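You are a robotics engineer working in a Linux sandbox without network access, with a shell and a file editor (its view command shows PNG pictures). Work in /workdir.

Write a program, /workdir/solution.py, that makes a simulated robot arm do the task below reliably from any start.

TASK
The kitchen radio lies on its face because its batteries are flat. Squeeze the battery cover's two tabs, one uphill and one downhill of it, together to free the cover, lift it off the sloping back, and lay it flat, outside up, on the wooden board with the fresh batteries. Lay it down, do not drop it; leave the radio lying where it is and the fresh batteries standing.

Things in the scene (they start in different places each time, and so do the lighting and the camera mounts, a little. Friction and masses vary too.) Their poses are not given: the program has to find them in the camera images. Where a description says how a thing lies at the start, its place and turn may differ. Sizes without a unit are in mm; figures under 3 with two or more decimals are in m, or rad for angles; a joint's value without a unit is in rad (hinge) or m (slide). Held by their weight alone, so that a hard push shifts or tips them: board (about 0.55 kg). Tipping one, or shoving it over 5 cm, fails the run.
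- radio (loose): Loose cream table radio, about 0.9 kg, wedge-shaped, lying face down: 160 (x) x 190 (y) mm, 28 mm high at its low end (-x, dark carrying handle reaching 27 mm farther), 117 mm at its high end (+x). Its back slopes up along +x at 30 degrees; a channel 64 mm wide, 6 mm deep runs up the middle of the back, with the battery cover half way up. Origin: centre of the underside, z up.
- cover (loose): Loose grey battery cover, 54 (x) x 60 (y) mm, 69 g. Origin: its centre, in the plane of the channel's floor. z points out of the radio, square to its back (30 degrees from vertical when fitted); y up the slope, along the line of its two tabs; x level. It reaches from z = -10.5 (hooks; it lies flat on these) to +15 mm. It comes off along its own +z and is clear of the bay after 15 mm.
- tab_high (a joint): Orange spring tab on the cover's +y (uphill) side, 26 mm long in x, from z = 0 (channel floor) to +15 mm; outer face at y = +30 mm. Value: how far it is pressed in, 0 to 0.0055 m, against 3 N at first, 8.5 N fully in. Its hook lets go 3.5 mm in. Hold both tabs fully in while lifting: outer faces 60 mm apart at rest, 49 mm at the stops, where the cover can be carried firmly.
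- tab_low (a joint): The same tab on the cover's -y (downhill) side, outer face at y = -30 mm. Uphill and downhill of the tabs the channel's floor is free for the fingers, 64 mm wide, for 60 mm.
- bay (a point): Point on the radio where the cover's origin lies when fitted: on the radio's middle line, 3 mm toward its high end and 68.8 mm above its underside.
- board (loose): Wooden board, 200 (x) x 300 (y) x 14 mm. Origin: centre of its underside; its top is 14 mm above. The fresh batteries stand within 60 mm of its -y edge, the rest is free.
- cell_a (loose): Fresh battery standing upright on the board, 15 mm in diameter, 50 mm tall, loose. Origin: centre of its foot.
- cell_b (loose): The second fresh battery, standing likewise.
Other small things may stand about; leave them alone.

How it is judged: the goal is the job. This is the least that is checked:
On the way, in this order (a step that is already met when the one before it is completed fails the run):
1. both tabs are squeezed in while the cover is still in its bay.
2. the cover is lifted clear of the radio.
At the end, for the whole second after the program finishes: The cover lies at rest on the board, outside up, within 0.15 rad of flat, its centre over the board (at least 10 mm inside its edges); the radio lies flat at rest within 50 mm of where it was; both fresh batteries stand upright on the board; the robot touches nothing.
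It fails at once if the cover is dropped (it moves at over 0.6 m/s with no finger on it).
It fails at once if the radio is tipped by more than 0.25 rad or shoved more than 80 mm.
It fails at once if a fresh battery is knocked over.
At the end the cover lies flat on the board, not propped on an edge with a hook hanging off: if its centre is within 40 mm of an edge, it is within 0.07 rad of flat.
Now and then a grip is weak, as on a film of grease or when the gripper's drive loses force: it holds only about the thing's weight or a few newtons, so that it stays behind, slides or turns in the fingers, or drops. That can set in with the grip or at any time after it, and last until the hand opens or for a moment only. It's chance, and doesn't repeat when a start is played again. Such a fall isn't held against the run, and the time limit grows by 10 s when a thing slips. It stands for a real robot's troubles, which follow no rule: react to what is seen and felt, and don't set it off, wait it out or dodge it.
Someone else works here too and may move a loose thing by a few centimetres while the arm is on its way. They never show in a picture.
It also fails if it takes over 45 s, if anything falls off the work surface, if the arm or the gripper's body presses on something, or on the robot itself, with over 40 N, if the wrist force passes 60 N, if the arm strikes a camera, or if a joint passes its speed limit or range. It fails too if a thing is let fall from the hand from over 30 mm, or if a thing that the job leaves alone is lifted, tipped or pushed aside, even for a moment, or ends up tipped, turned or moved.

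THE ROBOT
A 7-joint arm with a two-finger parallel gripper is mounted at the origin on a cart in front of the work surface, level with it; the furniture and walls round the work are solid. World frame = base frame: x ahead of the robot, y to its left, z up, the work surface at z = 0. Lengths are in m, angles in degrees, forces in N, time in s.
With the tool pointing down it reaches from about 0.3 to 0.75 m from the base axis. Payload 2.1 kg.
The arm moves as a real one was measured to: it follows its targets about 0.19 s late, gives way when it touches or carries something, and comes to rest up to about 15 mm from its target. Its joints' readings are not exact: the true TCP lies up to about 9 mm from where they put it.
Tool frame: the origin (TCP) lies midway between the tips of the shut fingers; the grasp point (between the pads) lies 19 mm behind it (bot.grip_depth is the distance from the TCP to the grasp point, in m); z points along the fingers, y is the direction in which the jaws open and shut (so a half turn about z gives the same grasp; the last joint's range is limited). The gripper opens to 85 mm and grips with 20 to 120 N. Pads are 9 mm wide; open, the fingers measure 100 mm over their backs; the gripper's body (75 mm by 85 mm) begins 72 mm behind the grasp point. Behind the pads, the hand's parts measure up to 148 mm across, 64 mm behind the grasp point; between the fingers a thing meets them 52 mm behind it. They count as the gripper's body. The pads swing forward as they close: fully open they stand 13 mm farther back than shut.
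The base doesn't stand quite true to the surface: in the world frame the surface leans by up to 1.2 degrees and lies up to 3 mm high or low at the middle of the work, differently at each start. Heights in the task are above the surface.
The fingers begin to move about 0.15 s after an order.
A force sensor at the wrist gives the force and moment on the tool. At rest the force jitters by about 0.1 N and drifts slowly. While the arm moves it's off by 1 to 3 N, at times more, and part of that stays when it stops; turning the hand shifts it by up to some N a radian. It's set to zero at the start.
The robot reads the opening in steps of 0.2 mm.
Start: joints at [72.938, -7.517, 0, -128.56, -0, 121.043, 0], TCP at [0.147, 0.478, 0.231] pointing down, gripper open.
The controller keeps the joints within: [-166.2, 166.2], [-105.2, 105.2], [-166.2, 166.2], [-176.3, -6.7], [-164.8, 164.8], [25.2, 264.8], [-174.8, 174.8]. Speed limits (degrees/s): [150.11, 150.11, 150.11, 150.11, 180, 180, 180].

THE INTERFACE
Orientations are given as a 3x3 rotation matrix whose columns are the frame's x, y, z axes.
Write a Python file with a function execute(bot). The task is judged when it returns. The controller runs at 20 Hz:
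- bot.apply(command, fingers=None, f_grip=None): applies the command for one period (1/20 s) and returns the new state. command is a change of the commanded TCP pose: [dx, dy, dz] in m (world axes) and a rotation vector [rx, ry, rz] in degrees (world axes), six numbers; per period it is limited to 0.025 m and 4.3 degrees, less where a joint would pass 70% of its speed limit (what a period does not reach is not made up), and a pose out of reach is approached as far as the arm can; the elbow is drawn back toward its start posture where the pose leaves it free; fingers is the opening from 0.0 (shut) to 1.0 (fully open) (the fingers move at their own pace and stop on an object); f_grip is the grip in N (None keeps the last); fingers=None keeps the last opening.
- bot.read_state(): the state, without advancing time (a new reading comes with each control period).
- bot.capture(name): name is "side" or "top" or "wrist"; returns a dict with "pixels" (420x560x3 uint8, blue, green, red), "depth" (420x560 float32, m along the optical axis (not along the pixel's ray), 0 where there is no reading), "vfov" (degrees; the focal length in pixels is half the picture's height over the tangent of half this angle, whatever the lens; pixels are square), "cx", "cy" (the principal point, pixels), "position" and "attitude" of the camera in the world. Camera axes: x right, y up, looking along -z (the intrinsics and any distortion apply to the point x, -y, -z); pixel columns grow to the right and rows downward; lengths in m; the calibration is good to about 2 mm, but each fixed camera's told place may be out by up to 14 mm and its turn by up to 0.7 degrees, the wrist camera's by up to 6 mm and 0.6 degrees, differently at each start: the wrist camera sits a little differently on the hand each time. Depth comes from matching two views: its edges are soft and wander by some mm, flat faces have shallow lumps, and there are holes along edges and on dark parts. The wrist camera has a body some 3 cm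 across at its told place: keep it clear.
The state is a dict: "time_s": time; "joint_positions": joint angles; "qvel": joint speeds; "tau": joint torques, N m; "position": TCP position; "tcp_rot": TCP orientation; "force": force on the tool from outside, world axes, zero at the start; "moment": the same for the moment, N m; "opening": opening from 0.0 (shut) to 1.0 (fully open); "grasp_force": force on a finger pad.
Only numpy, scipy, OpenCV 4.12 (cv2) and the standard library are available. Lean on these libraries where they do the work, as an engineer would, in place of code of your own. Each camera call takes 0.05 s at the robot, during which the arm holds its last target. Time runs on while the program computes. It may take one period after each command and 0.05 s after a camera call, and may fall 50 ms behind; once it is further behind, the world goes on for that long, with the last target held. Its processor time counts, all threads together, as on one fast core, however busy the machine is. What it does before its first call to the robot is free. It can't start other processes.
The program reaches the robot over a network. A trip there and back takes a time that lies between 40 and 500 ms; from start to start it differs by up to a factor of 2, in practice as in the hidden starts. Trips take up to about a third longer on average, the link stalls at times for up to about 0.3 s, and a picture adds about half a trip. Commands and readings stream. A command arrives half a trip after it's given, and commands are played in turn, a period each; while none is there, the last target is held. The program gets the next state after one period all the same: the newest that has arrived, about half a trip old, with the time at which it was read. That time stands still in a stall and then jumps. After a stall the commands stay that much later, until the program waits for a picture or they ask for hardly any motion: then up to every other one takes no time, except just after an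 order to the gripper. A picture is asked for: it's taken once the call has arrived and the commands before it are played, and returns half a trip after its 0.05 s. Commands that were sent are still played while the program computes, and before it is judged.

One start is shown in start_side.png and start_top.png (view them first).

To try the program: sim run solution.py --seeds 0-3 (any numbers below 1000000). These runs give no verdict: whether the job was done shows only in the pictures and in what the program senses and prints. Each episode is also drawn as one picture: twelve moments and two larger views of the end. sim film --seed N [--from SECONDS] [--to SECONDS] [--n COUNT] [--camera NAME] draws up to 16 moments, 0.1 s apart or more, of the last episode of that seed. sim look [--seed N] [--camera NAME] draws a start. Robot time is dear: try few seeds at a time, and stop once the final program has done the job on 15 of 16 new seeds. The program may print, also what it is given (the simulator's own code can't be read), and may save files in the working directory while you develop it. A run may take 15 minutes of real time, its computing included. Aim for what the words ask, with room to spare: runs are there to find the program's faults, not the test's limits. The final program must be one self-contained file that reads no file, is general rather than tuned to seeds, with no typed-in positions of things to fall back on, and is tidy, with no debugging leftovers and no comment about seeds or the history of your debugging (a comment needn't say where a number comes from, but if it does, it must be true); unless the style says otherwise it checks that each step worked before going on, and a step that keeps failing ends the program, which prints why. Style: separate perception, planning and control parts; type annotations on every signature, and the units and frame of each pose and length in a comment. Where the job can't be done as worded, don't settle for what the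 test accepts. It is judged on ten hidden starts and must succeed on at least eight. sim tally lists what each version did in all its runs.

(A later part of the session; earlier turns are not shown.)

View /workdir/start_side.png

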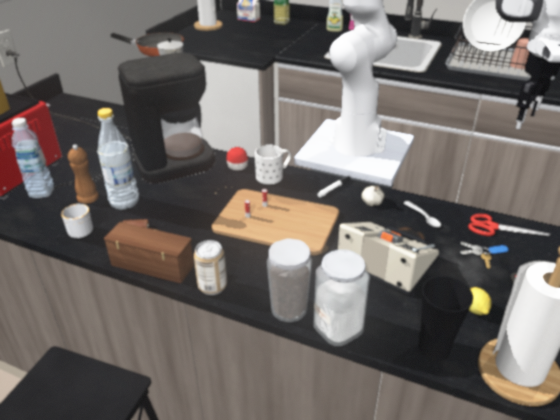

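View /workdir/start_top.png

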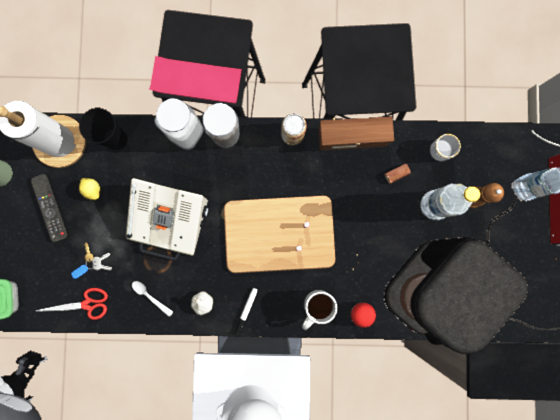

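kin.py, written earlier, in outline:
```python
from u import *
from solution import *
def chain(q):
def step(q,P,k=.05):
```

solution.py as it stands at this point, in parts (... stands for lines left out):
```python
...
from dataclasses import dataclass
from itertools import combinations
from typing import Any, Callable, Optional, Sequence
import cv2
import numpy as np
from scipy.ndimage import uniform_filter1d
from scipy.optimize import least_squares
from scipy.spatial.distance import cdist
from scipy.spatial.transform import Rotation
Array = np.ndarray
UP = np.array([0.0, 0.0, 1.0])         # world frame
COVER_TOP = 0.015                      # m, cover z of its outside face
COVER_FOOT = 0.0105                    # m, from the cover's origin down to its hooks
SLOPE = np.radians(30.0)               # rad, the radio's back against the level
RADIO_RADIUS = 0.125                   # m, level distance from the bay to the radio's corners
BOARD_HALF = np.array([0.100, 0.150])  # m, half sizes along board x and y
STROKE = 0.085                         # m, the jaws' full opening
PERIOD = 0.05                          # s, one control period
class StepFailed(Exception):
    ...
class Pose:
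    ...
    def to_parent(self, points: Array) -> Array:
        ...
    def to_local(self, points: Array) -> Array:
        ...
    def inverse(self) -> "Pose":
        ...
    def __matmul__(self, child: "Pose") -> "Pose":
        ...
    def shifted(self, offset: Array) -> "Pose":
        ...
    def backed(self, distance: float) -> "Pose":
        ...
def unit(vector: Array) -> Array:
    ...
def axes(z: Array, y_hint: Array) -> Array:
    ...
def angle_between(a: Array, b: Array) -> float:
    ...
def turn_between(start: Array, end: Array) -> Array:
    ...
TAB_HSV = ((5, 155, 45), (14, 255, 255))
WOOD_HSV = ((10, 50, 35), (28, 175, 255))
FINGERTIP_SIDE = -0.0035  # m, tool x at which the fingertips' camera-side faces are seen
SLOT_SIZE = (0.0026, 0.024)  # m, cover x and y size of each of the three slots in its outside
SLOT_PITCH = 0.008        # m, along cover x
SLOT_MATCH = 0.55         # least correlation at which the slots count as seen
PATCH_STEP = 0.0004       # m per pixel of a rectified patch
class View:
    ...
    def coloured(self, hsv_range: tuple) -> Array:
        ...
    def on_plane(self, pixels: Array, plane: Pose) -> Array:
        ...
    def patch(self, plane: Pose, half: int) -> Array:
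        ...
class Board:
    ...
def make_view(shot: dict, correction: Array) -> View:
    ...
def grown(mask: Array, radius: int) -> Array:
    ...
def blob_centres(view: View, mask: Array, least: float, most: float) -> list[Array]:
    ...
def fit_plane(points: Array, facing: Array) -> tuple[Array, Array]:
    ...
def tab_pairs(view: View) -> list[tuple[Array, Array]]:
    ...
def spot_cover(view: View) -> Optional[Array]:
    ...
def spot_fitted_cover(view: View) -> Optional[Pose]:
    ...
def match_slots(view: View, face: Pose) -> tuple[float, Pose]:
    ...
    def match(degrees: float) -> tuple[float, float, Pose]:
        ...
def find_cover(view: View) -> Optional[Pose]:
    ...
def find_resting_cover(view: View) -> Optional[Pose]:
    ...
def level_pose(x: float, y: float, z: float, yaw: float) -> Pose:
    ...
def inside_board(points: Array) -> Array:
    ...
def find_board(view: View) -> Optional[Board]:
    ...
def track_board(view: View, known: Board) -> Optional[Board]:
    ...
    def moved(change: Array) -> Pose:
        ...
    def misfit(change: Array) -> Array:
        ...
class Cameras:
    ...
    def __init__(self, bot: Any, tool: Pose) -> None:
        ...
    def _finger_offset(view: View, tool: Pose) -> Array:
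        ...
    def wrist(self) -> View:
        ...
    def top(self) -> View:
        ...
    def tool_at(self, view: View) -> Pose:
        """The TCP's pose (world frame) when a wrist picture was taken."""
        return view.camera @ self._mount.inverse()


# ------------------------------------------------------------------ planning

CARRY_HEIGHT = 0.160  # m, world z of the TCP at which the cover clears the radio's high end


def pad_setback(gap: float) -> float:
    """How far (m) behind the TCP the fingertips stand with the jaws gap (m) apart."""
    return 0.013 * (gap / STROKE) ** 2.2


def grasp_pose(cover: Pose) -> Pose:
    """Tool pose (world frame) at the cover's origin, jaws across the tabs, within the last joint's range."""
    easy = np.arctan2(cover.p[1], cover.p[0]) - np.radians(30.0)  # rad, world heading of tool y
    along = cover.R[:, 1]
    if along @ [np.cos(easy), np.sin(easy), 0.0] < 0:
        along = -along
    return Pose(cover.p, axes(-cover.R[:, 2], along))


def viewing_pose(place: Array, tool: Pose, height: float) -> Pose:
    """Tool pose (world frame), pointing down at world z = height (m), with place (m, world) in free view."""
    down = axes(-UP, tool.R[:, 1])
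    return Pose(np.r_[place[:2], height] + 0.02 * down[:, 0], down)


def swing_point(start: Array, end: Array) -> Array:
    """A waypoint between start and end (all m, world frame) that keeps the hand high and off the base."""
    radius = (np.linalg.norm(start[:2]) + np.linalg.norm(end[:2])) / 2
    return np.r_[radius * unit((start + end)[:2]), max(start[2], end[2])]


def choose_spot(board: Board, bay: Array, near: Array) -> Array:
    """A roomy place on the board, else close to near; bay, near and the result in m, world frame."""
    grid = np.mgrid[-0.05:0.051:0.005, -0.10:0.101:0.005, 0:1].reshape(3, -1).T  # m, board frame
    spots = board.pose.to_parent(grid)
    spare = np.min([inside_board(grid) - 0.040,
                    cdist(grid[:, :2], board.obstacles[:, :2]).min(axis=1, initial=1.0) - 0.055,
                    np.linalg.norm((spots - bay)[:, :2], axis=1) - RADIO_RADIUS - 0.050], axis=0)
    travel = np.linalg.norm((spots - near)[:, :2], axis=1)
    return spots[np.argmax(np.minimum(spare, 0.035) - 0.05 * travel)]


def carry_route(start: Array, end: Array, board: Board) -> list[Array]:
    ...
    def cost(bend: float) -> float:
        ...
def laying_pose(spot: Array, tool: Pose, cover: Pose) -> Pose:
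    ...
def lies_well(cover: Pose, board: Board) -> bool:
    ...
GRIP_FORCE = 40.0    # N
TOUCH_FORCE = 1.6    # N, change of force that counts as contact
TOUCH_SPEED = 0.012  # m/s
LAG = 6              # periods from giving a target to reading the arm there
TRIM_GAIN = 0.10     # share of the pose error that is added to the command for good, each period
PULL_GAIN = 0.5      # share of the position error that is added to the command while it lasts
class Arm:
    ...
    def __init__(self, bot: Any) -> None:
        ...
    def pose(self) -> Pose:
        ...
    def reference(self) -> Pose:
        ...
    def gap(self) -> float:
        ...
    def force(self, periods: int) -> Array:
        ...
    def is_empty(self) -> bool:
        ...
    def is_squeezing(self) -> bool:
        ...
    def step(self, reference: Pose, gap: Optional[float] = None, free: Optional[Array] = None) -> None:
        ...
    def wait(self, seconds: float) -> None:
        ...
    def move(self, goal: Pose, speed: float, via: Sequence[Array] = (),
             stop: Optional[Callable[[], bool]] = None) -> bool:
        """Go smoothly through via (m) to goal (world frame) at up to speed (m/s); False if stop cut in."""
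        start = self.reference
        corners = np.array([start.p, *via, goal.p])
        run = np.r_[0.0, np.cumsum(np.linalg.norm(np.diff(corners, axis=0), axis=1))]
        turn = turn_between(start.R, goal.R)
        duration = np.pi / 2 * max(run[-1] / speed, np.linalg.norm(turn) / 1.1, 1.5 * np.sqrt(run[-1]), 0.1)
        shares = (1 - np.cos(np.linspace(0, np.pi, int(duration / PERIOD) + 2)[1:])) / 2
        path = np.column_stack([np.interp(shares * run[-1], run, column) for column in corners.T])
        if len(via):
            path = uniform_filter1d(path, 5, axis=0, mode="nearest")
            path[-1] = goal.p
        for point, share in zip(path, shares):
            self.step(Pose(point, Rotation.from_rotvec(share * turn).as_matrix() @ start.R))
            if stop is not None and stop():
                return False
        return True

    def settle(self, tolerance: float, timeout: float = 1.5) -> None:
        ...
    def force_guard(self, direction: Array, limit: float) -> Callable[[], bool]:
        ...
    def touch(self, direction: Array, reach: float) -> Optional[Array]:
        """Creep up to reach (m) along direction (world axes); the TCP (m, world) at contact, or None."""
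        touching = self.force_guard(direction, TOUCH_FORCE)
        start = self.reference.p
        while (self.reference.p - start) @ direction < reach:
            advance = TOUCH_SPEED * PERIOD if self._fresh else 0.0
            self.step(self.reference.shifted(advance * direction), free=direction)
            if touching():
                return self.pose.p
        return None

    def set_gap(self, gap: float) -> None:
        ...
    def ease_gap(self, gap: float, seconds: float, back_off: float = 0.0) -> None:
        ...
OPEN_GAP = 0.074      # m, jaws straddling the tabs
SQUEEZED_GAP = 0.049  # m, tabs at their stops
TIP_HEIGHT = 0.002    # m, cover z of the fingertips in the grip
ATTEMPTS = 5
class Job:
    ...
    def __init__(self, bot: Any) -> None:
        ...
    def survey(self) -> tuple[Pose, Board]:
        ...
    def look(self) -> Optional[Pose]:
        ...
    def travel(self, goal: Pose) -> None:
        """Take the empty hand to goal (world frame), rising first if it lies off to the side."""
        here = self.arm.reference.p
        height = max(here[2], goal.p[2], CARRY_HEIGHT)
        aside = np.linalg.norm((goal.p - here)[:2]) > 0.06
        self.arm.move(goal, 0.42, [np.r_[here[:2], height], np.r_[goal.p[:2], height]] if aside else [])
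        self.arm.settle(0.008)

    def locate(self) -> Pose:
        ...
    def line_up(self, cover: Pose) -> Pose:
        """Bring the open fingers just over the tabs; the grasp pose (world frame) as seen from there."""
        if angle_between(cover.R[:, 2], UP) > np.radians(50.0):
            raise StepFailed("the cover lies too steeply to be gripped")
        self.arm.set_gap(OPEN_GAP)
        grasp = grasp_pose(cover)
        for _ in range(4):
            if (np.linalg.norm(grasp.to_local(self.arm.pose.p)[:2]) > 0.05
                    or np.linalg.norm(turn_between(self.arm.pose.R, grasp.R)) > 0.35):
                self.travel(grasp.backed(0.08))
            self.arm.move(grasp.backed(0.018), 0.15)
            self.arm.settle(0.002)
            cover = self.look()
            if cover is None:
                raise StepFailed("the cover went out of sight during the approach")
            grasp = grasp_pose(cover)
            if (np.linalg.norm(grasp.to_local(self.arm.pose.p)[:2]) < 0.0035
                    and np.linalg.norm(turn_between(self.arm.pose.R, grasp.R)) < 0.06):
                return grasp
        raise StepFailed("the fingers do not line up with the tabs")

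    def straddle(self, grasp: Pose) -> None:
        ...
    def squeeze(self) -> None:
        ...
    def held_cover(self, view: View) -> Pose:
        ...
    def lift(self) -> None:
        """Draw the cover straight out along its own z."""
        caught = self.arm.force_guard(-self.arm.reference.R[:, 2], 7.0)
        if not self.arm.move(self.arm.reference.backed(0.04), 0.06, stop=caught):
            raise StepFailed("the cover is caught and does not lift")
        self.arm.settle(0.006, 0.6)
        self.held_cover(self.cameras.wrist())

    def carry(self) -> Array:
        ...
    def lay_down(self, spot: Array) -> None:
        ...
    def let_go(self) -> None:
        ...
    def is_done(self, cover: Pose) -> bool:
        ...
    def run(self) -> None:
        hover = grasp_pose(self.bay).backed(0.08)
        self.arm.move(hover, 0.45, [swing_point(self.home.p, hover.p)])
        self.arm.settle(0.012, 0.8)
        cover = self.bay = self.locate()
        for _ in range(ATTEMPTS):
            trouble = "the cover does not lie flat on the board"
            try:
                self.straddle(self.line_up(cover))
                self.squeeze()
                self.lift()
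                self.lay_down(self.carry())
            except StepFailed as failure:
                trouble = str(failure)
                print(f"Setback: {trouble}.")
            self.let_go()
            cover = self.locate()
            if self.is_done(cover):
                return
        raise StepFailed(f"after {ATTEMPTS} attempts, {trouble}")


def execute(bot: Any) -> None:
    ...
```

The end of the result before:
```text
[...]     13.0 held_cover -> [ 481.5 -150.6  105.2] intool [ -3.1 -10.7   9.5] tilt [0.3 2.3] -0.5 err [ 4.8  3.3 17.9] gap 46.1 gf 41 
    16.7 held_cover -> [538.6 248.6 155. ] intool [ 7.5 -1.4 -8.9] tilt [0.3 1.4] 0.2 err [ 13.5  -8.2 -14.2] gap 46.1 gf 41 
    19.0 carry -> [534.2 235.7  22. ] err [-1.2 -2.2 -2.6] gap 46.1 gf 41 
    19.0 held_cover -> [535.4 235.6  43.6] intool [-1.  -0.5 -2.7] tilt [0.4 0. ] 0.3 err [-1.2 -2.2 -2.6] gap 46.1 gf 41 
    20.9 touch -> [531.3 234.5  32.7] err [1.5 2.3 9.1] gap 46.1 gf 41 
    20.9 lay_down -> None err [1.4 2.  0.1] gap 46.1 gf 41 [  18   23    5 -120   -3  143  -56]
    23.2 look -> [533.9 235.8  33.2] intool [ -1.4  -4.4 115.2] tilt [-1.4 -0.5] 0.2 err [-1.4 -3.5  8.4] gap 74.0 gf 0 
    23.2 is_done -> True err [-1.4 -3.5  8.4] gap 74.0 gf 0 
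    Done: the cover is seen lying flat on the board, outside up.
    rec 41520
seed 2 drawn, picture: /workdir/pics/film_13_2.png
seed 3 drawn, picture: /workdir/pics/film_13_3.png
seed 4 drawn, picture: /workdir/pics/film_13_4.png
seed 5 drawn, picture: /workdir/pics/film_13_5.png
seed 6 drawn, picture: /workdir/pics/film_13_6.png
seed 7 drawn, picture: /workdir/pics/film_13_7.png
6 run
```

```bash
cd /workdir; cat > k3.py <<'E'
from kin import *
from multiprocessing import Pool
VM=np.radians([150.11]*4+[180]*3)*.7*.05
def fk(q):
    T=chain(q)[-1]@TO;return Pose(T[:3,3],T[:3,:3])
def st2(q,c,k,w,lam=1e-3):
    P=fk(q);P=Pose(P.p+c[:3]*min(1,.025/(1e-9+np.linalg.norm(c[:3]))),Rotation.from_rotvec(c[3:],degrees=True).as_matrix()@P.R);qs=q
    for it in range(3):
        C=np.array(chain(q));T=C[-1]@TO
        J=np.c_[np.cross(C[:,:3,2],T[:3,3]-C[:,:3,3]),C[:,:3,2]].T;Ji=J.T@np.linalg.inv(J@J.T+lam**2*np.eye(6))
        q=q+Ji@np.r_[P.p-T[:3,3],turn_between(T[:3,:3],P.R)]+(it==0)*k*(np.eye(7)-Ji@J)@(w*(q0-q))
    return qs+(q-qs)/max(1,np.max(abs(q-qs)/VM))
def ev(a):
    k,w=a;o=[]
    for n in(41520,41003,43381,40853):
        L=pickle.load(open(f'data/r{n}.pkl','rb'))[0];q=q0.copy();Q=[]
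        for l in L:q=st2(q,l[0],k,np.array(w));Q.append(np.degrees(q))
        o.append(np.abs(np.array(Q)[:-5]-[l[3]['joint_positions'] for l in L[5:]]).mean())
    return a,np.round(o,1)
if __name__=='__main__':
    for r in Pool(4).map(ev,[(k,w) for w in([1]*7,[0]+[1]*6,[0,0,1,0,0,0,0],[0,1,1,1,0,0,0],[0,1,1,1,1,1,0],[1,1,1,1,1,1,0],[0,0,1,0,1,0,0]) for k in(.01,.04,.15)]):print(r)
    L=pickle.load(open(f'data/r41520.pkl','rb'))[0]
    for l in L[:330:8]:print(l[3]['time_s'],l[3]['joint_positions'].round())
E
OMP_NUM_THREADS=1 python3 k3.py
```

```text
((0.01, [1, 1, 1, 1, 1, 1, 1]), array([12.2, 11.9,  8.2, 14.4]))
((0.04, [1, 1, 1, 1, 1, 1, 1]), array([11.5,  9.9,  8.6, 12.9]))
((0.15, [1, 1, 1, 1, 1, 1, 1]), array([11.3,  9.3, 10.1, 12.6]))
((0.01, [0, 1, 1, 1, 1, 1, 1]), array([12.3, 11.4,  2.8, 13.4]))
((0.04, [0, 1, 1, 1, 1, 1, 1]), array([10.3,  9.3,  3.3, 11.6]))
((0.15, [0, 1, 1, 1, 1, 1, 1]), array([ 9.7,  9.5,  5. , 12. ]))
((0.01, [0, 0, 1, 0, 0, 0, 0]), array([5.1, 3.2, 2.6, 5.5]))
((0.04, [0, 0, 1, 0, 0, 0, 0]), array([54.6, 48.4,  2.4,  4.4]))
((0.15, [0, 0, 1, 0, 0, 0, 0]), array([69.1, 64.3,  3.5, 26.8]))
((0.01, [0, 1, 1, 1, 0, 0, 0]), array([5. , 3.2, 2.5, 5.5]))
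((0.04, [0, 1, 1, 1, 0, 0, 0]), array([51.7, 49.1,  2.5,  4.5]))
((0.15, [0, 1, 1, 1, 0, 0, 0]), array([54.1, 52.8,  3.5, 27.4]))
((0.01, [0, 1, 1, 1, 1, 1, 0]), array([4.4, 3.3, 3.4, 4. ]))
((0.04, [0, 1, 1, 1, 1, 1, 0]), array([2.7, 2. , 1.5, 1.7]))
((0.15, [0, 1, 1, 1, 1, 1, 0]), array([5.4, 3.7, 2.5, 4.1]))
((0.01, [1, 1, 1, 1, 1, 1, 0]), array([3.6, 5.1, 9.2, 6. ]))
((0.04, [1, 1, 1, 1, 1, 1, 0]), array([ 6.2,  4.7, 11. ,  4.2]))
((0.15, [1, 1, 1, 1, 1, 1, 0]), array([ 8.7,  6.2, 18.3,  5.8]))
((0.01, [0, 0, 1, 0, 1, 0, 0]), array([4.4, 3.2, 4.6, 3.8]))
((0.04, [0, 0, 1, 0, 1, 0, 0]), array([3. , 2.2, 2.7, 1.8]))
((0.15, [0, 0, 1, 0, 1, 0, 0]), array([59.8,  3.9, 12.4,  3.6]))
0.3583 [  73.   -7.    0. -129.    0.  121.    0.]
0.75 [  73.   -7.   -0. -129.   -0.  121.   -0.]
1.15 [  69.  -10.   -4. -132.   -4.  121.   -5.]
1.5583 [  61.  -15.   -9. -137.  -11.  124.  -16.]
1.95 [  53.  -16.  -16. -140.  -19.  131.  -27.]
2.3583 [  37.  -20.  -24. -152.  -32.  147.  -40.]
2.7583 [  22.  -21.  -34. -161.  -41.  166.  -56.]
3.1583 [  22.  -14.  -48. -162.  -37.  179.  -73.]
3.8583 [  37.  -11.  -63. -161.  -23.  184.  -89.]
4.25 [  48.   -9.  -72. -161.  -18.  187.  -91.]
4.6583 [  81.   -8. -103. -160.   -7.  191.  -99.]
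5.0583 [ 104.   -8. -120. -158.    9.  193. -110.]
5.4583 [ 104.   -9. -119. -158.   15.  193. -115.]
6.0417 [ 101.  -10. -116. -158.   18.  193. -118.]
6.4417 [ 107.  -12. -120. -156.   24.  195. -123.]
6.8417 [ 112.  -16. -124. -154.   29.  197. -129.]
7.425 [ 112.  -16. -124. -153.   33.  197. -133.]
7.825 [ 113.  -16. -124. -153.   35.  197. -134.]
8.2083 [ 114.  -18. -124. -152.   38.  198. -137.]
8.625 [ 114.  -19. -124. -152.   40.  199. -139.]
9.025 [ 114.  -19. -123. -152.   41.  199. -140.]
9.425 [ 111.  -19. -121. -152.   41.  199. -140.]
9.825 [ 111.  -19. -121. -152.   41.  198. -140.]
10.225 [ 111.  -18. -121. -152.   42.  198. -141.]
10.625 [ 111.  -18. -121. -152.   42.  197. -141.]
11.0167 [ 111.  -17. -121. -152.   42.  197. -141.]
11.3667 [ 111.  -17. -120. -152.   42.  197. -141.]
11.8167 [ 111.  -17. -120. -152.   42.  197. -141.]
12.2167 [ 106.  -16. -116. -153.   42.  196. -141.]
12.6167 [  76.  -11.  -86. -156.   43.  191. -139.]
13.025 [  48.   -8.  -57. -158.   47.  188. -140.]
14.0 [  69.   -7.  -81. -159.   32.  189. -128.]
14.3833 [  34.   -5.  -45. -158.   34.  186. -128.]
14.7917 [  -6.   -6.   -3. -159.   11.  180. -102.]
15.2 [ -15.  -11.   20. -159.    0.  167.  -78.]
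15.6 [ -12.   -6.   27. -148.   -6.  154.  -63.]
16.0083 [  -6.    6.   27. -132.  -10.  143.  -54.]
16.3917 [  -0.   12.   24. -124.  -10.  138.  -52.]
17.0167 [   6.   14.   21. -114.   -7.  126.  -52.]
17.4 [   7.   15.   19. -114.   -6.  126.  -52.]
17.825 [   9.   19.   15. -117.   -6.  133.  -53.]
18.225 [  12.   24.   12. -117.   -6.  138.  -53.]
```

```bash
cd /workdir; cat > k4.py <<'E'
from k3 import *
W=np.array([0,1,1,1,1,1,0])
class Fake:
    def __init__(s):s.q=q0.copy();s.t=0;s.Q=[]
    def read_state(s):
        P=fk(s.q);return dict(time_s=s.t,position=P.p,tcp_rot=P.R,force=np.zeros(3),opening=1)
    def apply(s,c,**k):
        s.q=st2(s.q,c,.045,W);s.t+=.05;s.Q.append(s.q);s.S=getattr(s,'S',[])[-5:]+[s.read_state()];return s.S[0]
def run(a):
    x,y,yaw=a;out=f'{x} {y:5} {yaw:3}'
    for mode in range(3):
        a=np.radians(yaw);c=Pose(np.array([x,y,.07]),axes(np.array([-.5*np.cos(a),-.5*np.sin(a),.866025]),UP));g=grasp_pose(c)
        b=Fake();A=Arm(b);h=g.backed(.08)
        if mode==0:A.move(h,.45,[swing_point(A.pose.p,h.p)]);A.wait(.6)
        else:
            v=viewing_pose(c.p,g,.17);A.move(v,.45,[swing_point(A.pose.p,v.p)]);A.wait(.6)
            if mode==2:A.move(h,.3)
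        A.move(g.backed(.018),.15);A.wait(1.5);n=len(b.Q);A.move(g.backed(-.008),.02);A.wait(3);qg=b.q;A.move(g.backed(.04),.06);A.wait(.4)
        r=np.abs(np.diff(b.Q[n:],axis=0)/VM).max();n=len(b.Q)
        v=viewing_pose(np.array([.52,.2 if y<0 else -.07,0]),g,.16);A.move(v,.3,[np.r_[A.pose.p[:2],.16]])
        out+=f" | {' '.join('%4d'%k for k in np.degrees(qg))} r{r:.2f} {np.abs(np.diff(b.Q[n:],axis=0)/VM).max():.2f} {np.degrees(b.Q)[:,3].min():.0f}"
    return out
if __name__=='__main__':
    print('\n'.join(Pool(4).map(run,[(x,y,a) for y in(-.21,-.13,.13,.22) for x in(.46,.52,.59) for a in(-22,-10,0,10,22)])))
E
OMP_NUM_THREADS=1 python3 k4.py
```

```text
0.46 -0.21 -22 |  -30    7    3 -160   -7  197  -87 r0.30 0.81 -167 |  101  -16 -116 -155   49  201 -139 r0.98 1.00 -163 |  -30    7    3 -160   -7  197  -87 r0.30 0.80 -169
0.46 -0.21 -10 |   87  -17 -110 -157   29  195 -139 r0.59 1.00 -168 |   -6    7  -10 -144  106  175 -202 r0.23 1.00 -160 |   87  -17 -110 -157   29  195 -139 r0.59 1.00 -167
0.46 -0.21   0 |   78  -20 -106 -157   22  189 -146 r0.43 0.87 -168 |  -17    5   -2 -146   93  169 -201 r0.17 0.72 -158 |   78  -20 -106 -157   22  189 -146 r0.43 0.87 -164
0.46 -0.21  10 |   72  -23 -104 -155   18  183 -155 r0.34 0.73 -167 |  -24    5    0 -146   82  163 -202 r0.13 0.56 -156 |  -23    5    0 -146   82  163 -202 r0.13 0.56 -159
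0.46 -0.21  22 |   69  -25 -104 -151   12  173 -164 r0.27 0.64 -164 |  -30    6    2 -145   70  155 -205 r0.10 0.55 -153 |  -30    6    1 -145   70  155 -205 r0.10 0.55 -153
0.52 -0.21 -22 |  -21   12    0 -150    0  193  -89 r0.12 0.36 -158 |  -22   12    0 -150    0  193  -90 r0.12 0.36 -156 |  -21   12    0 -150    0  193  -89 r0.12 0.36 -159
0.52 -0.21 -10 |  114  -17 -132 -147   33  191 -138 r0.41 1.00 -160 |   -8   13   -5 -136   95  176 -188 r0.20 1.00 -152 |   -7   13   -6 -136   95  176 -188 r0.20 1.00 -156
0.52 -0.21   0 |  101  -20 -124 -147   19  187 -139 r0.34 1.00 -160 |  -20   12    3 -138   85  171 -191 r0.13 0.71 -151 |  -19   12    2 -138   85  171 -191 r0.14 0.72 -152
0.52 -0.21  10 |   92  -24 -120 -146    9  181 -144 r0.27 0.79 -159 |  -27   12    6 -138   76  165 -193 r0.10 0.56 -149 |  -26   12    5 -138   76  165 -193 r0.10 0.56 -149
0.52 -0.21  22 |   85  -29 -117 -142    0  173 -150 r0.20 0.66 -157 |  -33   12    8 -136   65  158 -197 r0.09 0.55 -147 |  -33   12    7 -136   65  157 -197 r0.09 0.55 -147
0.59 -0.21 -22 |  -13   19   -5 -138    0  187  -87 r0.10 0.33 -149 |  -13   19   -5 -138    0  187  -87 r0.10 0.33 -144 |  -13   19   -5 -138    0  187  -86 r0.10 0.33 -147
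0.59 -0.21 -10 |  -41   20   21 -137   10  186 -113 r0.15 0.38 -150 |  -41   21   20 -137    0  186 -105 r0.17 0.36 -143 |  -41   20   20 -137    3  186 -107 r0.17 0.37 -144
0.59 -0.21   0 |  -38   20   23 -131   56  178 -164 r0.11 0.51 -151 |  -53   22   34 -135   28  182 -142 r0.15 0.44 -141 |  -48   22   32 -133   40  181 -152 r0.10 0.47 -141
0.59 -0.21  10 |  107  -29 -133 -134   -9  178 -124 r0.18 0.77 -150 |  -39   20   20 -129   56  170 -175 r0.10 0.52 -140 |  -37   20   19 -129   57  170 -176 r0.10 0.52 -140
0.59 -0.21  22 |  -36   20   14 -126   54  160 -185 r0.09 0.51 -148 |  -38   20   16 -126   53  160 -185 r0.09 0.51 -139 |  -38   20   16 -126   53  160 -185 r0.09 0.51 -139
0.46 -0.13 -22 | -127  -14  106 -162  -33  200  -50 r0.87 1.00 -169 |  -54    6   29 -145 -126  178   32 r0.31 1.00 -165 |   -8    5    0 -164   20  199  -97 r0.59 0.87 -172
0.46 -0.13 -10 |  -26    5    4 -164  -17  199  -84 r0.39 0.89 -172 |  -24    5    1 -164  -18  199  -83 r0.37 0.80 -168 |  -26    5    3 -164  -18  199  -84 r0.38 0.86 -173
0.46 -0.13   0 |   84  -17 -100 -163   23  196 -135 r0.60 0.92 -172 |   84  -17 -100 -163   23  196 -135 r0.60 0.92 -169 |   84  -17 -100 -163   23  196 -135 r0.60 0.92 -172
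0.46 -0.13  10 |   76  -21  -97 -162   20  190 -147 r0.44 0.81 -171 |   76  -21  -97 -161   21  190 -147 r0.44 0.81 -166 |   76  -21  -97 -162   20  190 -147 r0.44 0.81 -169
0.46 -0.13  22 |   71  -23  -96 -159   20  181 -162 r0.35 0.70 -169 |  -14    2   -1 -150   81  161 -206 r0.14 0.61 -158 |   71  -23  -95 -159   21  181 -162 r0.36 0.70 -164
0.52 -0.13 -22 |  -41   12   18 -139 -106  177   13 r0.25 1.00 -160 |  -41   12   17 -139 -106  177   13 r0.25 1.00 -156 |  -42   12   18 -139 -106  177   13 r0.25 1.00 -159
0.52 -0.13 -10 |  121  -18 -125 -149   54  198 -146 r0.67 1.00 -163 |   23   13  -27 -138  109  178 -190 r0.28 1.00 -157 |  121  -18 -125 -149   54  198 -146 r0.67 1.00 -164
0.52 -0.13   0 |  109  -18 -120 -152   32  193 -140 r0.51 1.00 -163 |    1   10   -8 -140  100  175 -195 r0.20 1.00 -155 |  109  -18 -120 -152   32  193 -140 r0.51 1.00 -161
0.52 -0.13  10 |   99  -20 -115 -152   21  188 -144 r0.38 1.00 -162 |  -10    9    0 -141   88  170 -196 r0.15 0.81 -152 |   -9    9    0 -141   88  169 -196 r0.15 0.81 -157
0.52 -0.13  22 |   91  -24 -112 -149   12  180 -151 r0.29 0.81 -161 |  -18    9    3 -141   76  162 -198 r0.11 0.61 -149 |  -17    9    3 -141   76  162 -198 r0.11 0.61 -152
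0.59 -0.13 -22 |   12   18  -22 -142    0  188  -75 r0.26 0.74 -149 |   12   18  -22 -142    4  188  -78 r0.26 0.80 -147 |   12   18  -22 -142    0  188  -76 r0.26 0.74 -147
0.59 -0.13 -10 |  -19   17    6 -142    1  189  -95 r0.12 0.39 -152 |  -19   17    5 -142    0  189  -92 r0.11 0.39 -148 |  -19   17    6 -142    0  189  -93 r0.11 0.39 -151
0.59 -0.13   0 |  136  -19 -148 -141   19  187 -126 r0.23 1.00 -153 |  -43   19   29 -141    6  188 -114 r0.26 0.74 -147 |  -42   19   32 -140   28  187 -133 r0.22 0.48 -146
0.59 -0.13  10 |  120  -23 -136 -140    7  183 -129 r0.24 0.91 -153 |  -25   17   17 -132   69  174 -178 r0.11 0.61 -142 |  -23   17   15 -132   70  174 -179 r0.11 0.62 -143
0.59 -0.13  22 |  107  -29 -127 -137   -5  176 -134 r0.19 0.69 -152 |  -26   17   13 -131   63  165 -186 r0.10 0.58 -140 |  -26   17   13 -131   63  165 -186 r0.10 0.58 -140
0.46  0.13 -22 |   17    2    0 -150  -81  161   26 r0.14 0.76 -160 |   17    2    0 -150  -81  161   26 r0.14 0.76 -157 |   16    2    0 -150  -81  161   26 r0.14 0.76 -160
0.46  0.13 -10 |   11    2    0 -150  -96  169   25 r0.19 1.00 -164 |   11    2    0 -150  -96  169   25 r0.19 1.00 -161 |   10    2    1 -150  -96  169   25 r0.19 1.00 -165
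0.46  0.13   0 |    2    3    6 -148 -111  175   28 r0.24 1.00 -167 |    2    3    6 -148 -111  175   28 r0.24 1.00 -163 |  -84  -17  100 -163  -23  196  -44 r0.60 1.00 -169
0.46  0.13  10 |  -96  -14  106 -162  -33  201  -50 r1.00 1.00 -170 |  -25    6   31 -145 -127  178   32 r0.31 1.00 -164 |   23    5    0 -164   19  199  -96 r0.36 1.00 -172
0.46  0.13  22 |    4    5    4 -164  -19  199  -83 r0.42 1.00 -172 |    7    5    0 -164  -20  199  -82 r0.39 1.00 -168 |    4    5    3 -164  -19  199  -83 r0.41 1.00 -173
0.52  0.13 -22 |   19    9   -4 -141  -76  162   18 r0.11 0.83 -151 |   19    9   -5 -141  -76  162   18 r0.11 0.83 -148 |   19    9   -4 -141  -76  162   18 r0.11 0.83 -150
0.52  0.13 -10 |   11    9   -1 -141  -88  170   16 r0.15 1.00 -155 |   11    9   -1 -141  -88  170   16 r0.15 1.00 -151 |   10    9    0 -141  -88  170   16 r0.15 1.00 -154
0.52  0.13   0 |   -1   10    7 -140 -100  175   15 r0.20 1.00 -157 |    0   10    7 -140 -100  175   15 r0.20 1.00 -154 |   -1   10    8 -140 -100  175   15 r0.20 1.00 -157
0.52  0.13  10 |  -23   13   27 -138 -109  177   10 r0.28 1.00 -160 |  -23   13   26 -138 -109  178   10 r0.28 1.00 -156 | -121  -18  125 -149  -54  198  -33 r0.67 1.00 -162
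0.52  0.13  22 |  145  -17 -124 -151   43  196 -142 r0.62 1.00 -163 |   41   12  -18 -139  106  177 -193 r0.25 1.00 -155 |  145  -17 -124 -151   43  196 -142 r0.62 1.00 -163
0.59  0.13 -22 |   27   17  -15 -131  -63  165    5 r0.10 0.70 -140 |   29   17  -16 -131  -62  166    5 r0.10 0.70 -137 |   27   17  -15 -131  -63  165    5 r0.10 0.70 -139
0.59  0.13 -10 |   27   17  -19 -133  -68  175   -1 r0.11 0.95 -145 |   46   20  -37 -136  -50  180  -15 r0.12 0.77 -141 |   28   17  -19 -133  -67  175   -2 r0.11 0.95 -143
0.59  0.13   0 |   43   19  -29 -141   -6  188  -65 r0.26 0.56 -147 |   43   19  -28 -141    3  188  -73 r0.27 0.76 -147 |   43   19  -29 -141   -4  188  -67 r0.26 0.58 -147
0.59  0.13  10 |   19   17   -5 -142    1  189  -87 r0.11 0.56 -151 |   18   17   -5 -142    1  189  -87 r0.11 0.56 -148 |   19   17   -5 -142    1  189  -87 r0.11 0.56 -151
0.59  0.13  22 |  -11   19   29 -138   41  188 -140 r0.15 0.54 -152 |  -12   18   22 -142   -1  188 -103 r0.26 0.62 -147 |  -12   18   24 -142    7  188 -110 r0.25 0.58 -147
0.46  0.22 -22 |   34    6   -4 -144  -68  155   25 r0.10 0.64 -150 |   34    6   -4 -144  -68  155   25 r0.10 0.64 -149 |   34    6   -3 -144  -68  155   25 r0.10 0.64 -150
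0.46  0.22 -10 |   28    5   -2 -146  -80  162   22 r0.12 0.67 -155 |   28    5   -2 -146  -80  162   22 r0.12 0.67 -153 |   27    5   -2 -146  -80  162   22 r0.12 0.67 -155
0.46  0.22   0 |   21    6    0 -145  -91  169   20 r0.16 0.89 -159 |   21    6    0 -145  -91  169   20 r0.16 0.89 -156 |   21    6    0 -145  -91  169   20 r0.16 0.89 -159
0.46  0.22  10 |   10    7    8 -144 -104  174   21 r0.22 1.00 -161 |   10    7    7 -144 -104  174   21 r0.21 1.00 -158 |    9    7    8 -144 -104  174   21 r0.22 1.00 -162
0.46  0.22  22 | -100  -16  117 -155  -48  200  -39 r0.93 1.00 -165 |  -21   11   36 -141 -116  177   16 r0.28 1.00 -161 | -100  -16  117 -155  -48  200  -39 r0.93 1.00 -167
0.52  0.22 -22 |   35   13   -9 -136  -63  157   17 r0.09 0.63 -142 |   36   13  -10 -136  -63  157   17 r0.09 0.63 -142 |   35   13   -9 -136  -63  157   17 r0.09 0.63 -142
0.52  0.22 -10 |   30   12   -7 -137  -74  165   13 r0.10 0.67 -147 |   30   12   -8 -137  -74  165   13 r0.10 0.67 -145 |   30   12   -7 -137  -74  165   13 r0.10 0.67 -147
0.52  0.22   0 |   23   12   -4 -137  -83  171   10 r0.13 0.89 -150 |   24   12   -5 -137  -83  171   10 r0.12 0.89 -147 |   23   12   -4 -137  -83  171   10 r0.13 0.89 -149
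0.52  0.22  10 |   12   13    2 -136  -93  176    7 r0.19 1.00 -153 |   14   13    1 -136  -93  177    7 r0.18 1.00 -150 |   12   13    2 -136  -93  176    7 r0.19 1.00 -152
0.52  0.22  22 |   26   13   -3 -149    0  193  -88 r0.15 1.00 -157 |   25   13   -2 -149    1  193  -89 r0.15 1.00 -155 |   26   13   -4 -149   -1  193  -87 r0.17 1.00 -158
0.59  0.22 -22 |   40   21  -17 -126  -51  160    4 r0.09 0.56 -134 |   41   21  -18 -126  -50  160    4 r0.09 0.56 -134 |   40   21  -17 -126  -51  160    4 r0.09 0.56 -134
0.59  0.22 -10 |   42   21  -22 -129  -54  170   -5 r0.10 0.58 -138 |   47   21  -27 -129  -49  171   -8 r0.11 0.57 -136 |   42   21  -23 -129  -53  170   -5 r0.10 0.58 -137
0.59  0.22   0 |   54   23  -34 -134  -26  181  -37 r0.14 0.47 -141 |   58   24  -36 -135  -10  182  -51 r0.17 0.41 -140 |   55   23  -35 -134  -23  182  -40 r0.15 0.45 -140
0.59  0.22  10 |   43   21  -21 -137   -1  186  -72 r0.16 0.41 -144 |   44   21  -21 -137    0  186  -74 r0.17 0.41 -142 |   43   21  -21 -137   -1  186  -72 r0.16 0.41 -143
0.59  0.22  22 |   16   20    3 -137    0  187  -92 r0.10 0.42 -147 |   16   20    3 -137    0  187  -92 r0.10 0.42 -143 |   16   20    3 -137    0  187  -92 r0.10 0.42 -146
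```

```bash
cd /workdir; python3 - <<'E'
s=open('solution.py').read()
def rep(a,b):
    global s
    assert s.count(a)==1,a
    s=s.replace(a,b)
a=s.index('def grasp_pose');b=s.index('def viewing_pose')
s=s[:a]+'''def grasp_pose(cover: Pose, present: Optional[Pose] = None) -> Pose:
    """Tool pose at the cover's origin with the jaws across the tabs; all poses in the world frame.

    Of the two half turns, the one with tool x pointing away from the base keeps the last joint
    in range. Where it is a near thing, the one closer to the present tool pose is kept.
    """
    wanted_x = unit(cover.p * [1, 1, 0])
    if present is not None:
        wanted_x = wanted_x + 0.15 * present.R[:, 0]
    grasp = axes(-cover.R[:, 2], cover.R[:, 1])
    return Pose(cover.p, grasp if grasp[:, 0] @ wanted_x > 0 else grasp * [-1, -1, 1])


'''+s[b:]
rep('''def choose_spot(''','''def trajectory(start: Pose, via: Sequence[Array], goal: Pose, speed: float) -> list[Pose]:
    """One tool pose per period, easing through via (m) at up to speed (m/s); all world frame.

    The hand's turn is split into its swing round the base and the rest, which the wrist takes the short way.
    """
    corners = np.array([start.p, *via, goal.p])
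    run = np.r_[0.0, np.cumsum(np.linalg.norm(np.diff(corners, axis=0), axis=1))]  # m along the path
    swing = (np.arctan2(goal.p[1], goal.p[0]) - np.arctan2(start.p[1], start.p[0])) * UP
    rest = turn_between(start.R, Rotation.from_rotvec(-swing).as_matrix() @ goal.R)
    duration = np.pi / 2 * max(run[-1] / speed, np.linalg.norm(swing + rest) / TURN_RATE,
                               np.sqrt(2 * run[-1] / ACCELERATION))
    shares = (1 - np.cos(np.linspace(0, np.pi, int(duration / PERIOD) + 3)[1:])) / 2
    path = np.column_stack([np.interp(shares * run[-1], run, column) for column in corners.T])
    if len(via):
        path = uniform_filter1d(path, 5, axis=0, mode="nearest")
        path[-1] = goal.p
    turns = Rotation.from_rotvec(np.outer(shares, swing)) * Rotation.from_rotvec(np.outer(shares, rest))
    return [Pose(point, turn @ start.R) for point, turn in zip(path, turns.as_matrix())]


def choose_spot(''')
rep('''clears the radio's high end
''','''clears the radio's high end
TURN_RATE = 1.3       # rad/s
ACCELERATION = 0.9    # m/s^2
''')
a=s.index('        start = self.reference\n        corners');b=s.index('            if stop is not None and stop')
s=s[:a]+'''        for reference in trajectory(self.reference, via, goal, speed):
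            self.step(reference)
'''+s[b:]
rep('''        grasp = grasp_pose(cover)
        for''','''        grasp = grasp_pose(cover, self.arm.reference)
        for''')
rep("            grasp = grasp_pose(cover)\n","            grasp = grasp_pose(cover, grasp)\n")
rep("self.travel(grasp.backed(0.08))","self.travel(grasp.backed(0.04))")
rep("hover = grasp_pose(self.bay).backed(0.08)","hover = viewing_pose(self.bay.p, grasp_pose(self.bay), CARRY_HEIGHT)")
rep('''        aside = np.linalg.norm((goal.p - here)[:2]) > 0.06
        self.arm.move(goal, 0.42, [np.r_[here[:2], height], np.r_[goal.p[:2], height]] if aside else [])
''','''        if np.linalg.norm((goal.p - here)[:2]) > 0.08:
            self.arm.move(goal, 0.4, [np.r_[here[:2], height], np.r_[goal.p[:2], height]])
        else:
            self.arm.move(goal, 0.12)
''')
rep("self.arm.reference.backed(0.04), 0.06","self.arm.reference.backed(0.034), 0.05")
open('solution.py','w').write(s)
E
cat > k5.py <<'E'
from k4 import *
def run(a):
    x,y,yaw=a
    def G(yaw):
        a=np.radians(yaw);return Pose(np.array([x,y,.07]),axes(np.array([-.5*np.cos(a),-.5*np.sin(a),.866025]),UP))
    c=G(yaw);g0=grasp_pose(G(yaw+3*np.sin(x*1e4)));g=grasp_pose(c,g0)
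    b=Fake();A=Arm(b)
    v=viewing_pose(c.p,g0,.16);A.move(v,.45,[swing_point(A.pose.p,v.p)]);A.wait(.6);t=b.t
    A.move(g.backed(.04),.12);A.wait(.5);A.move(g.backed(.018),.15);A.wait(1.5);n=len(b.Q);A.move(g.backed(-.008),.02);A.wait(3);qg=b.q;A.move(g.backed(.034),.05);A.wait(.4)
    r=np.abs(np.diff(b.Q[n:],axis=0)/VM).max();n=len(b.Q)
    v=viewing_pose(np.array([.52,.24 if y<0 else -.07,0]),g,.16);A.move(v,.3,[np.r_[A.pose.p[:2],.16]]);e=(fk(b.q).p-v.p)*1e3
    Q=np.degrees(b.Q)
    return np.r_[x*1e3,y*1e3,yaw,np.degrees(qg),t*10,r*100,abs(Q[:,6]).max(),Q[:,3].min(),e]
if __name__=='__main__':
    r=np.random.default_rng(0)
    X=np.array(Pool(4).map(run,[(r.uniform(.48,.6),r.uniform(.12,.23)*r.choice([-1,1]),r.uniform(-22,22)) for i in range(200)])).round().astype(int)
    print(np.percentile(X[:,10:],[0,5,50,95,100],axis=0))
    print(X[(X[:,11]>40)|(X[:,12]>150)|(abs(X[:,14:]).max(1)>20)])
E
OMP_NUM_THREADS=1 python3 k5.py
```

```text
[[  22.      7.     74.   -165.     -2.    -29.    -45.  ]
 [  23.      8.     77.95 -157.      0.     -1.    -28.05]
 [  36.     11.    102.5  -147.      0.      0.      0.  ]
 [  44.     21.    130.   -137.      4.     10.05    0.  ]
 [  45.     37.    139.   -135.     22.     60.      0.  ]]
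[[ 556 -150  -21    4   15  -16 -148    5  192  -85   34   28   92 -152    1   -8  -22]
 [ 526  230   21   31   14   -6 -148    3  192   91   36   15  114 -153    1    4  -22]
 [ 517  173   19   61   16  -31 -137  108  179   -3   36   23   87 -156   22   12  -32]
 [ 507 -189  -18   20   15  -30 -138  109  178   -7   44   21  135 -156    3   -7  -23]
 [ 529 -142  -18  -51   15   26 -137 -107  179    6   33   21   90 -155    6   -1  -24]
 [ 530  201   19   26   14   -5 -149    2  193   91   36   13  113 -154    2   12  -33]
 [ 494  200   19  -19   14   30 -139 -110  178   10   22   20  116 -157    5   22  -33]
 [ 547 -148  -11  -30   14   15 -149    4  193   81   43   37  135 -154    1  -29  -32]
 [ 524  129    7  -15   13   20 -139 -106  178   12   25   19  102 -154    5   15  -29]
 [ 517  150   16  -30   16   35 -138 -110  178    4   24   22  112 -158   21   60  -32]
 [ 518  141    8  -13   12   19 -139 -107  178   13   24   18  103 -154    4   10  -27]
 [ 489  175   11   -9   10   19 -142 -110  177   18   23   19  107 -157    2    5  -22]
 [ 501  163   10  -12   11   20 -140 -109  177   16   23   19  106 -156    3    8  -26]
 [ 558 -187  -11  -40   17   20 -145    0  191   79   43   23  122 -150    2  -24  -14]
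 [ 496  154   10  -14   10   22 -141 -111  177   18   23   19  106 -157    3   11  -28]
 [ 527  146    6   -7   13   13 -138 -103  177   11   24   18  102 -152    3    6  -22]
 [ 528 -142  -18  -52   15   26 -137 -107  179    6   34   21   85 -155    7   -1  -24]
 [ 514  200   18  -11   15   22 -137 -105  179    6   23   21  115 -154    5   12  -29]
 [ 508  192   16  -13   14   24 -138 -107  178    9   23   20  113 -155    4   12  -29]
 [ 560  202    8   51   19  -28 -144    2  189  -74   24   23  108 -148    3   21   -9]
 [ 536 -144  -17   -9   12   -5 -152    2  194  -89   34   15  107 -156   -2  -28  -45]
 [ 537  210   15   39   15  -16 -147    5  192  -85   23   27  117 -152    1   17  -29]
 [ 515 -164  -19  -61   15   32 -138 -109  178    5   34   21   86 -156   14   -2  -26]]
```

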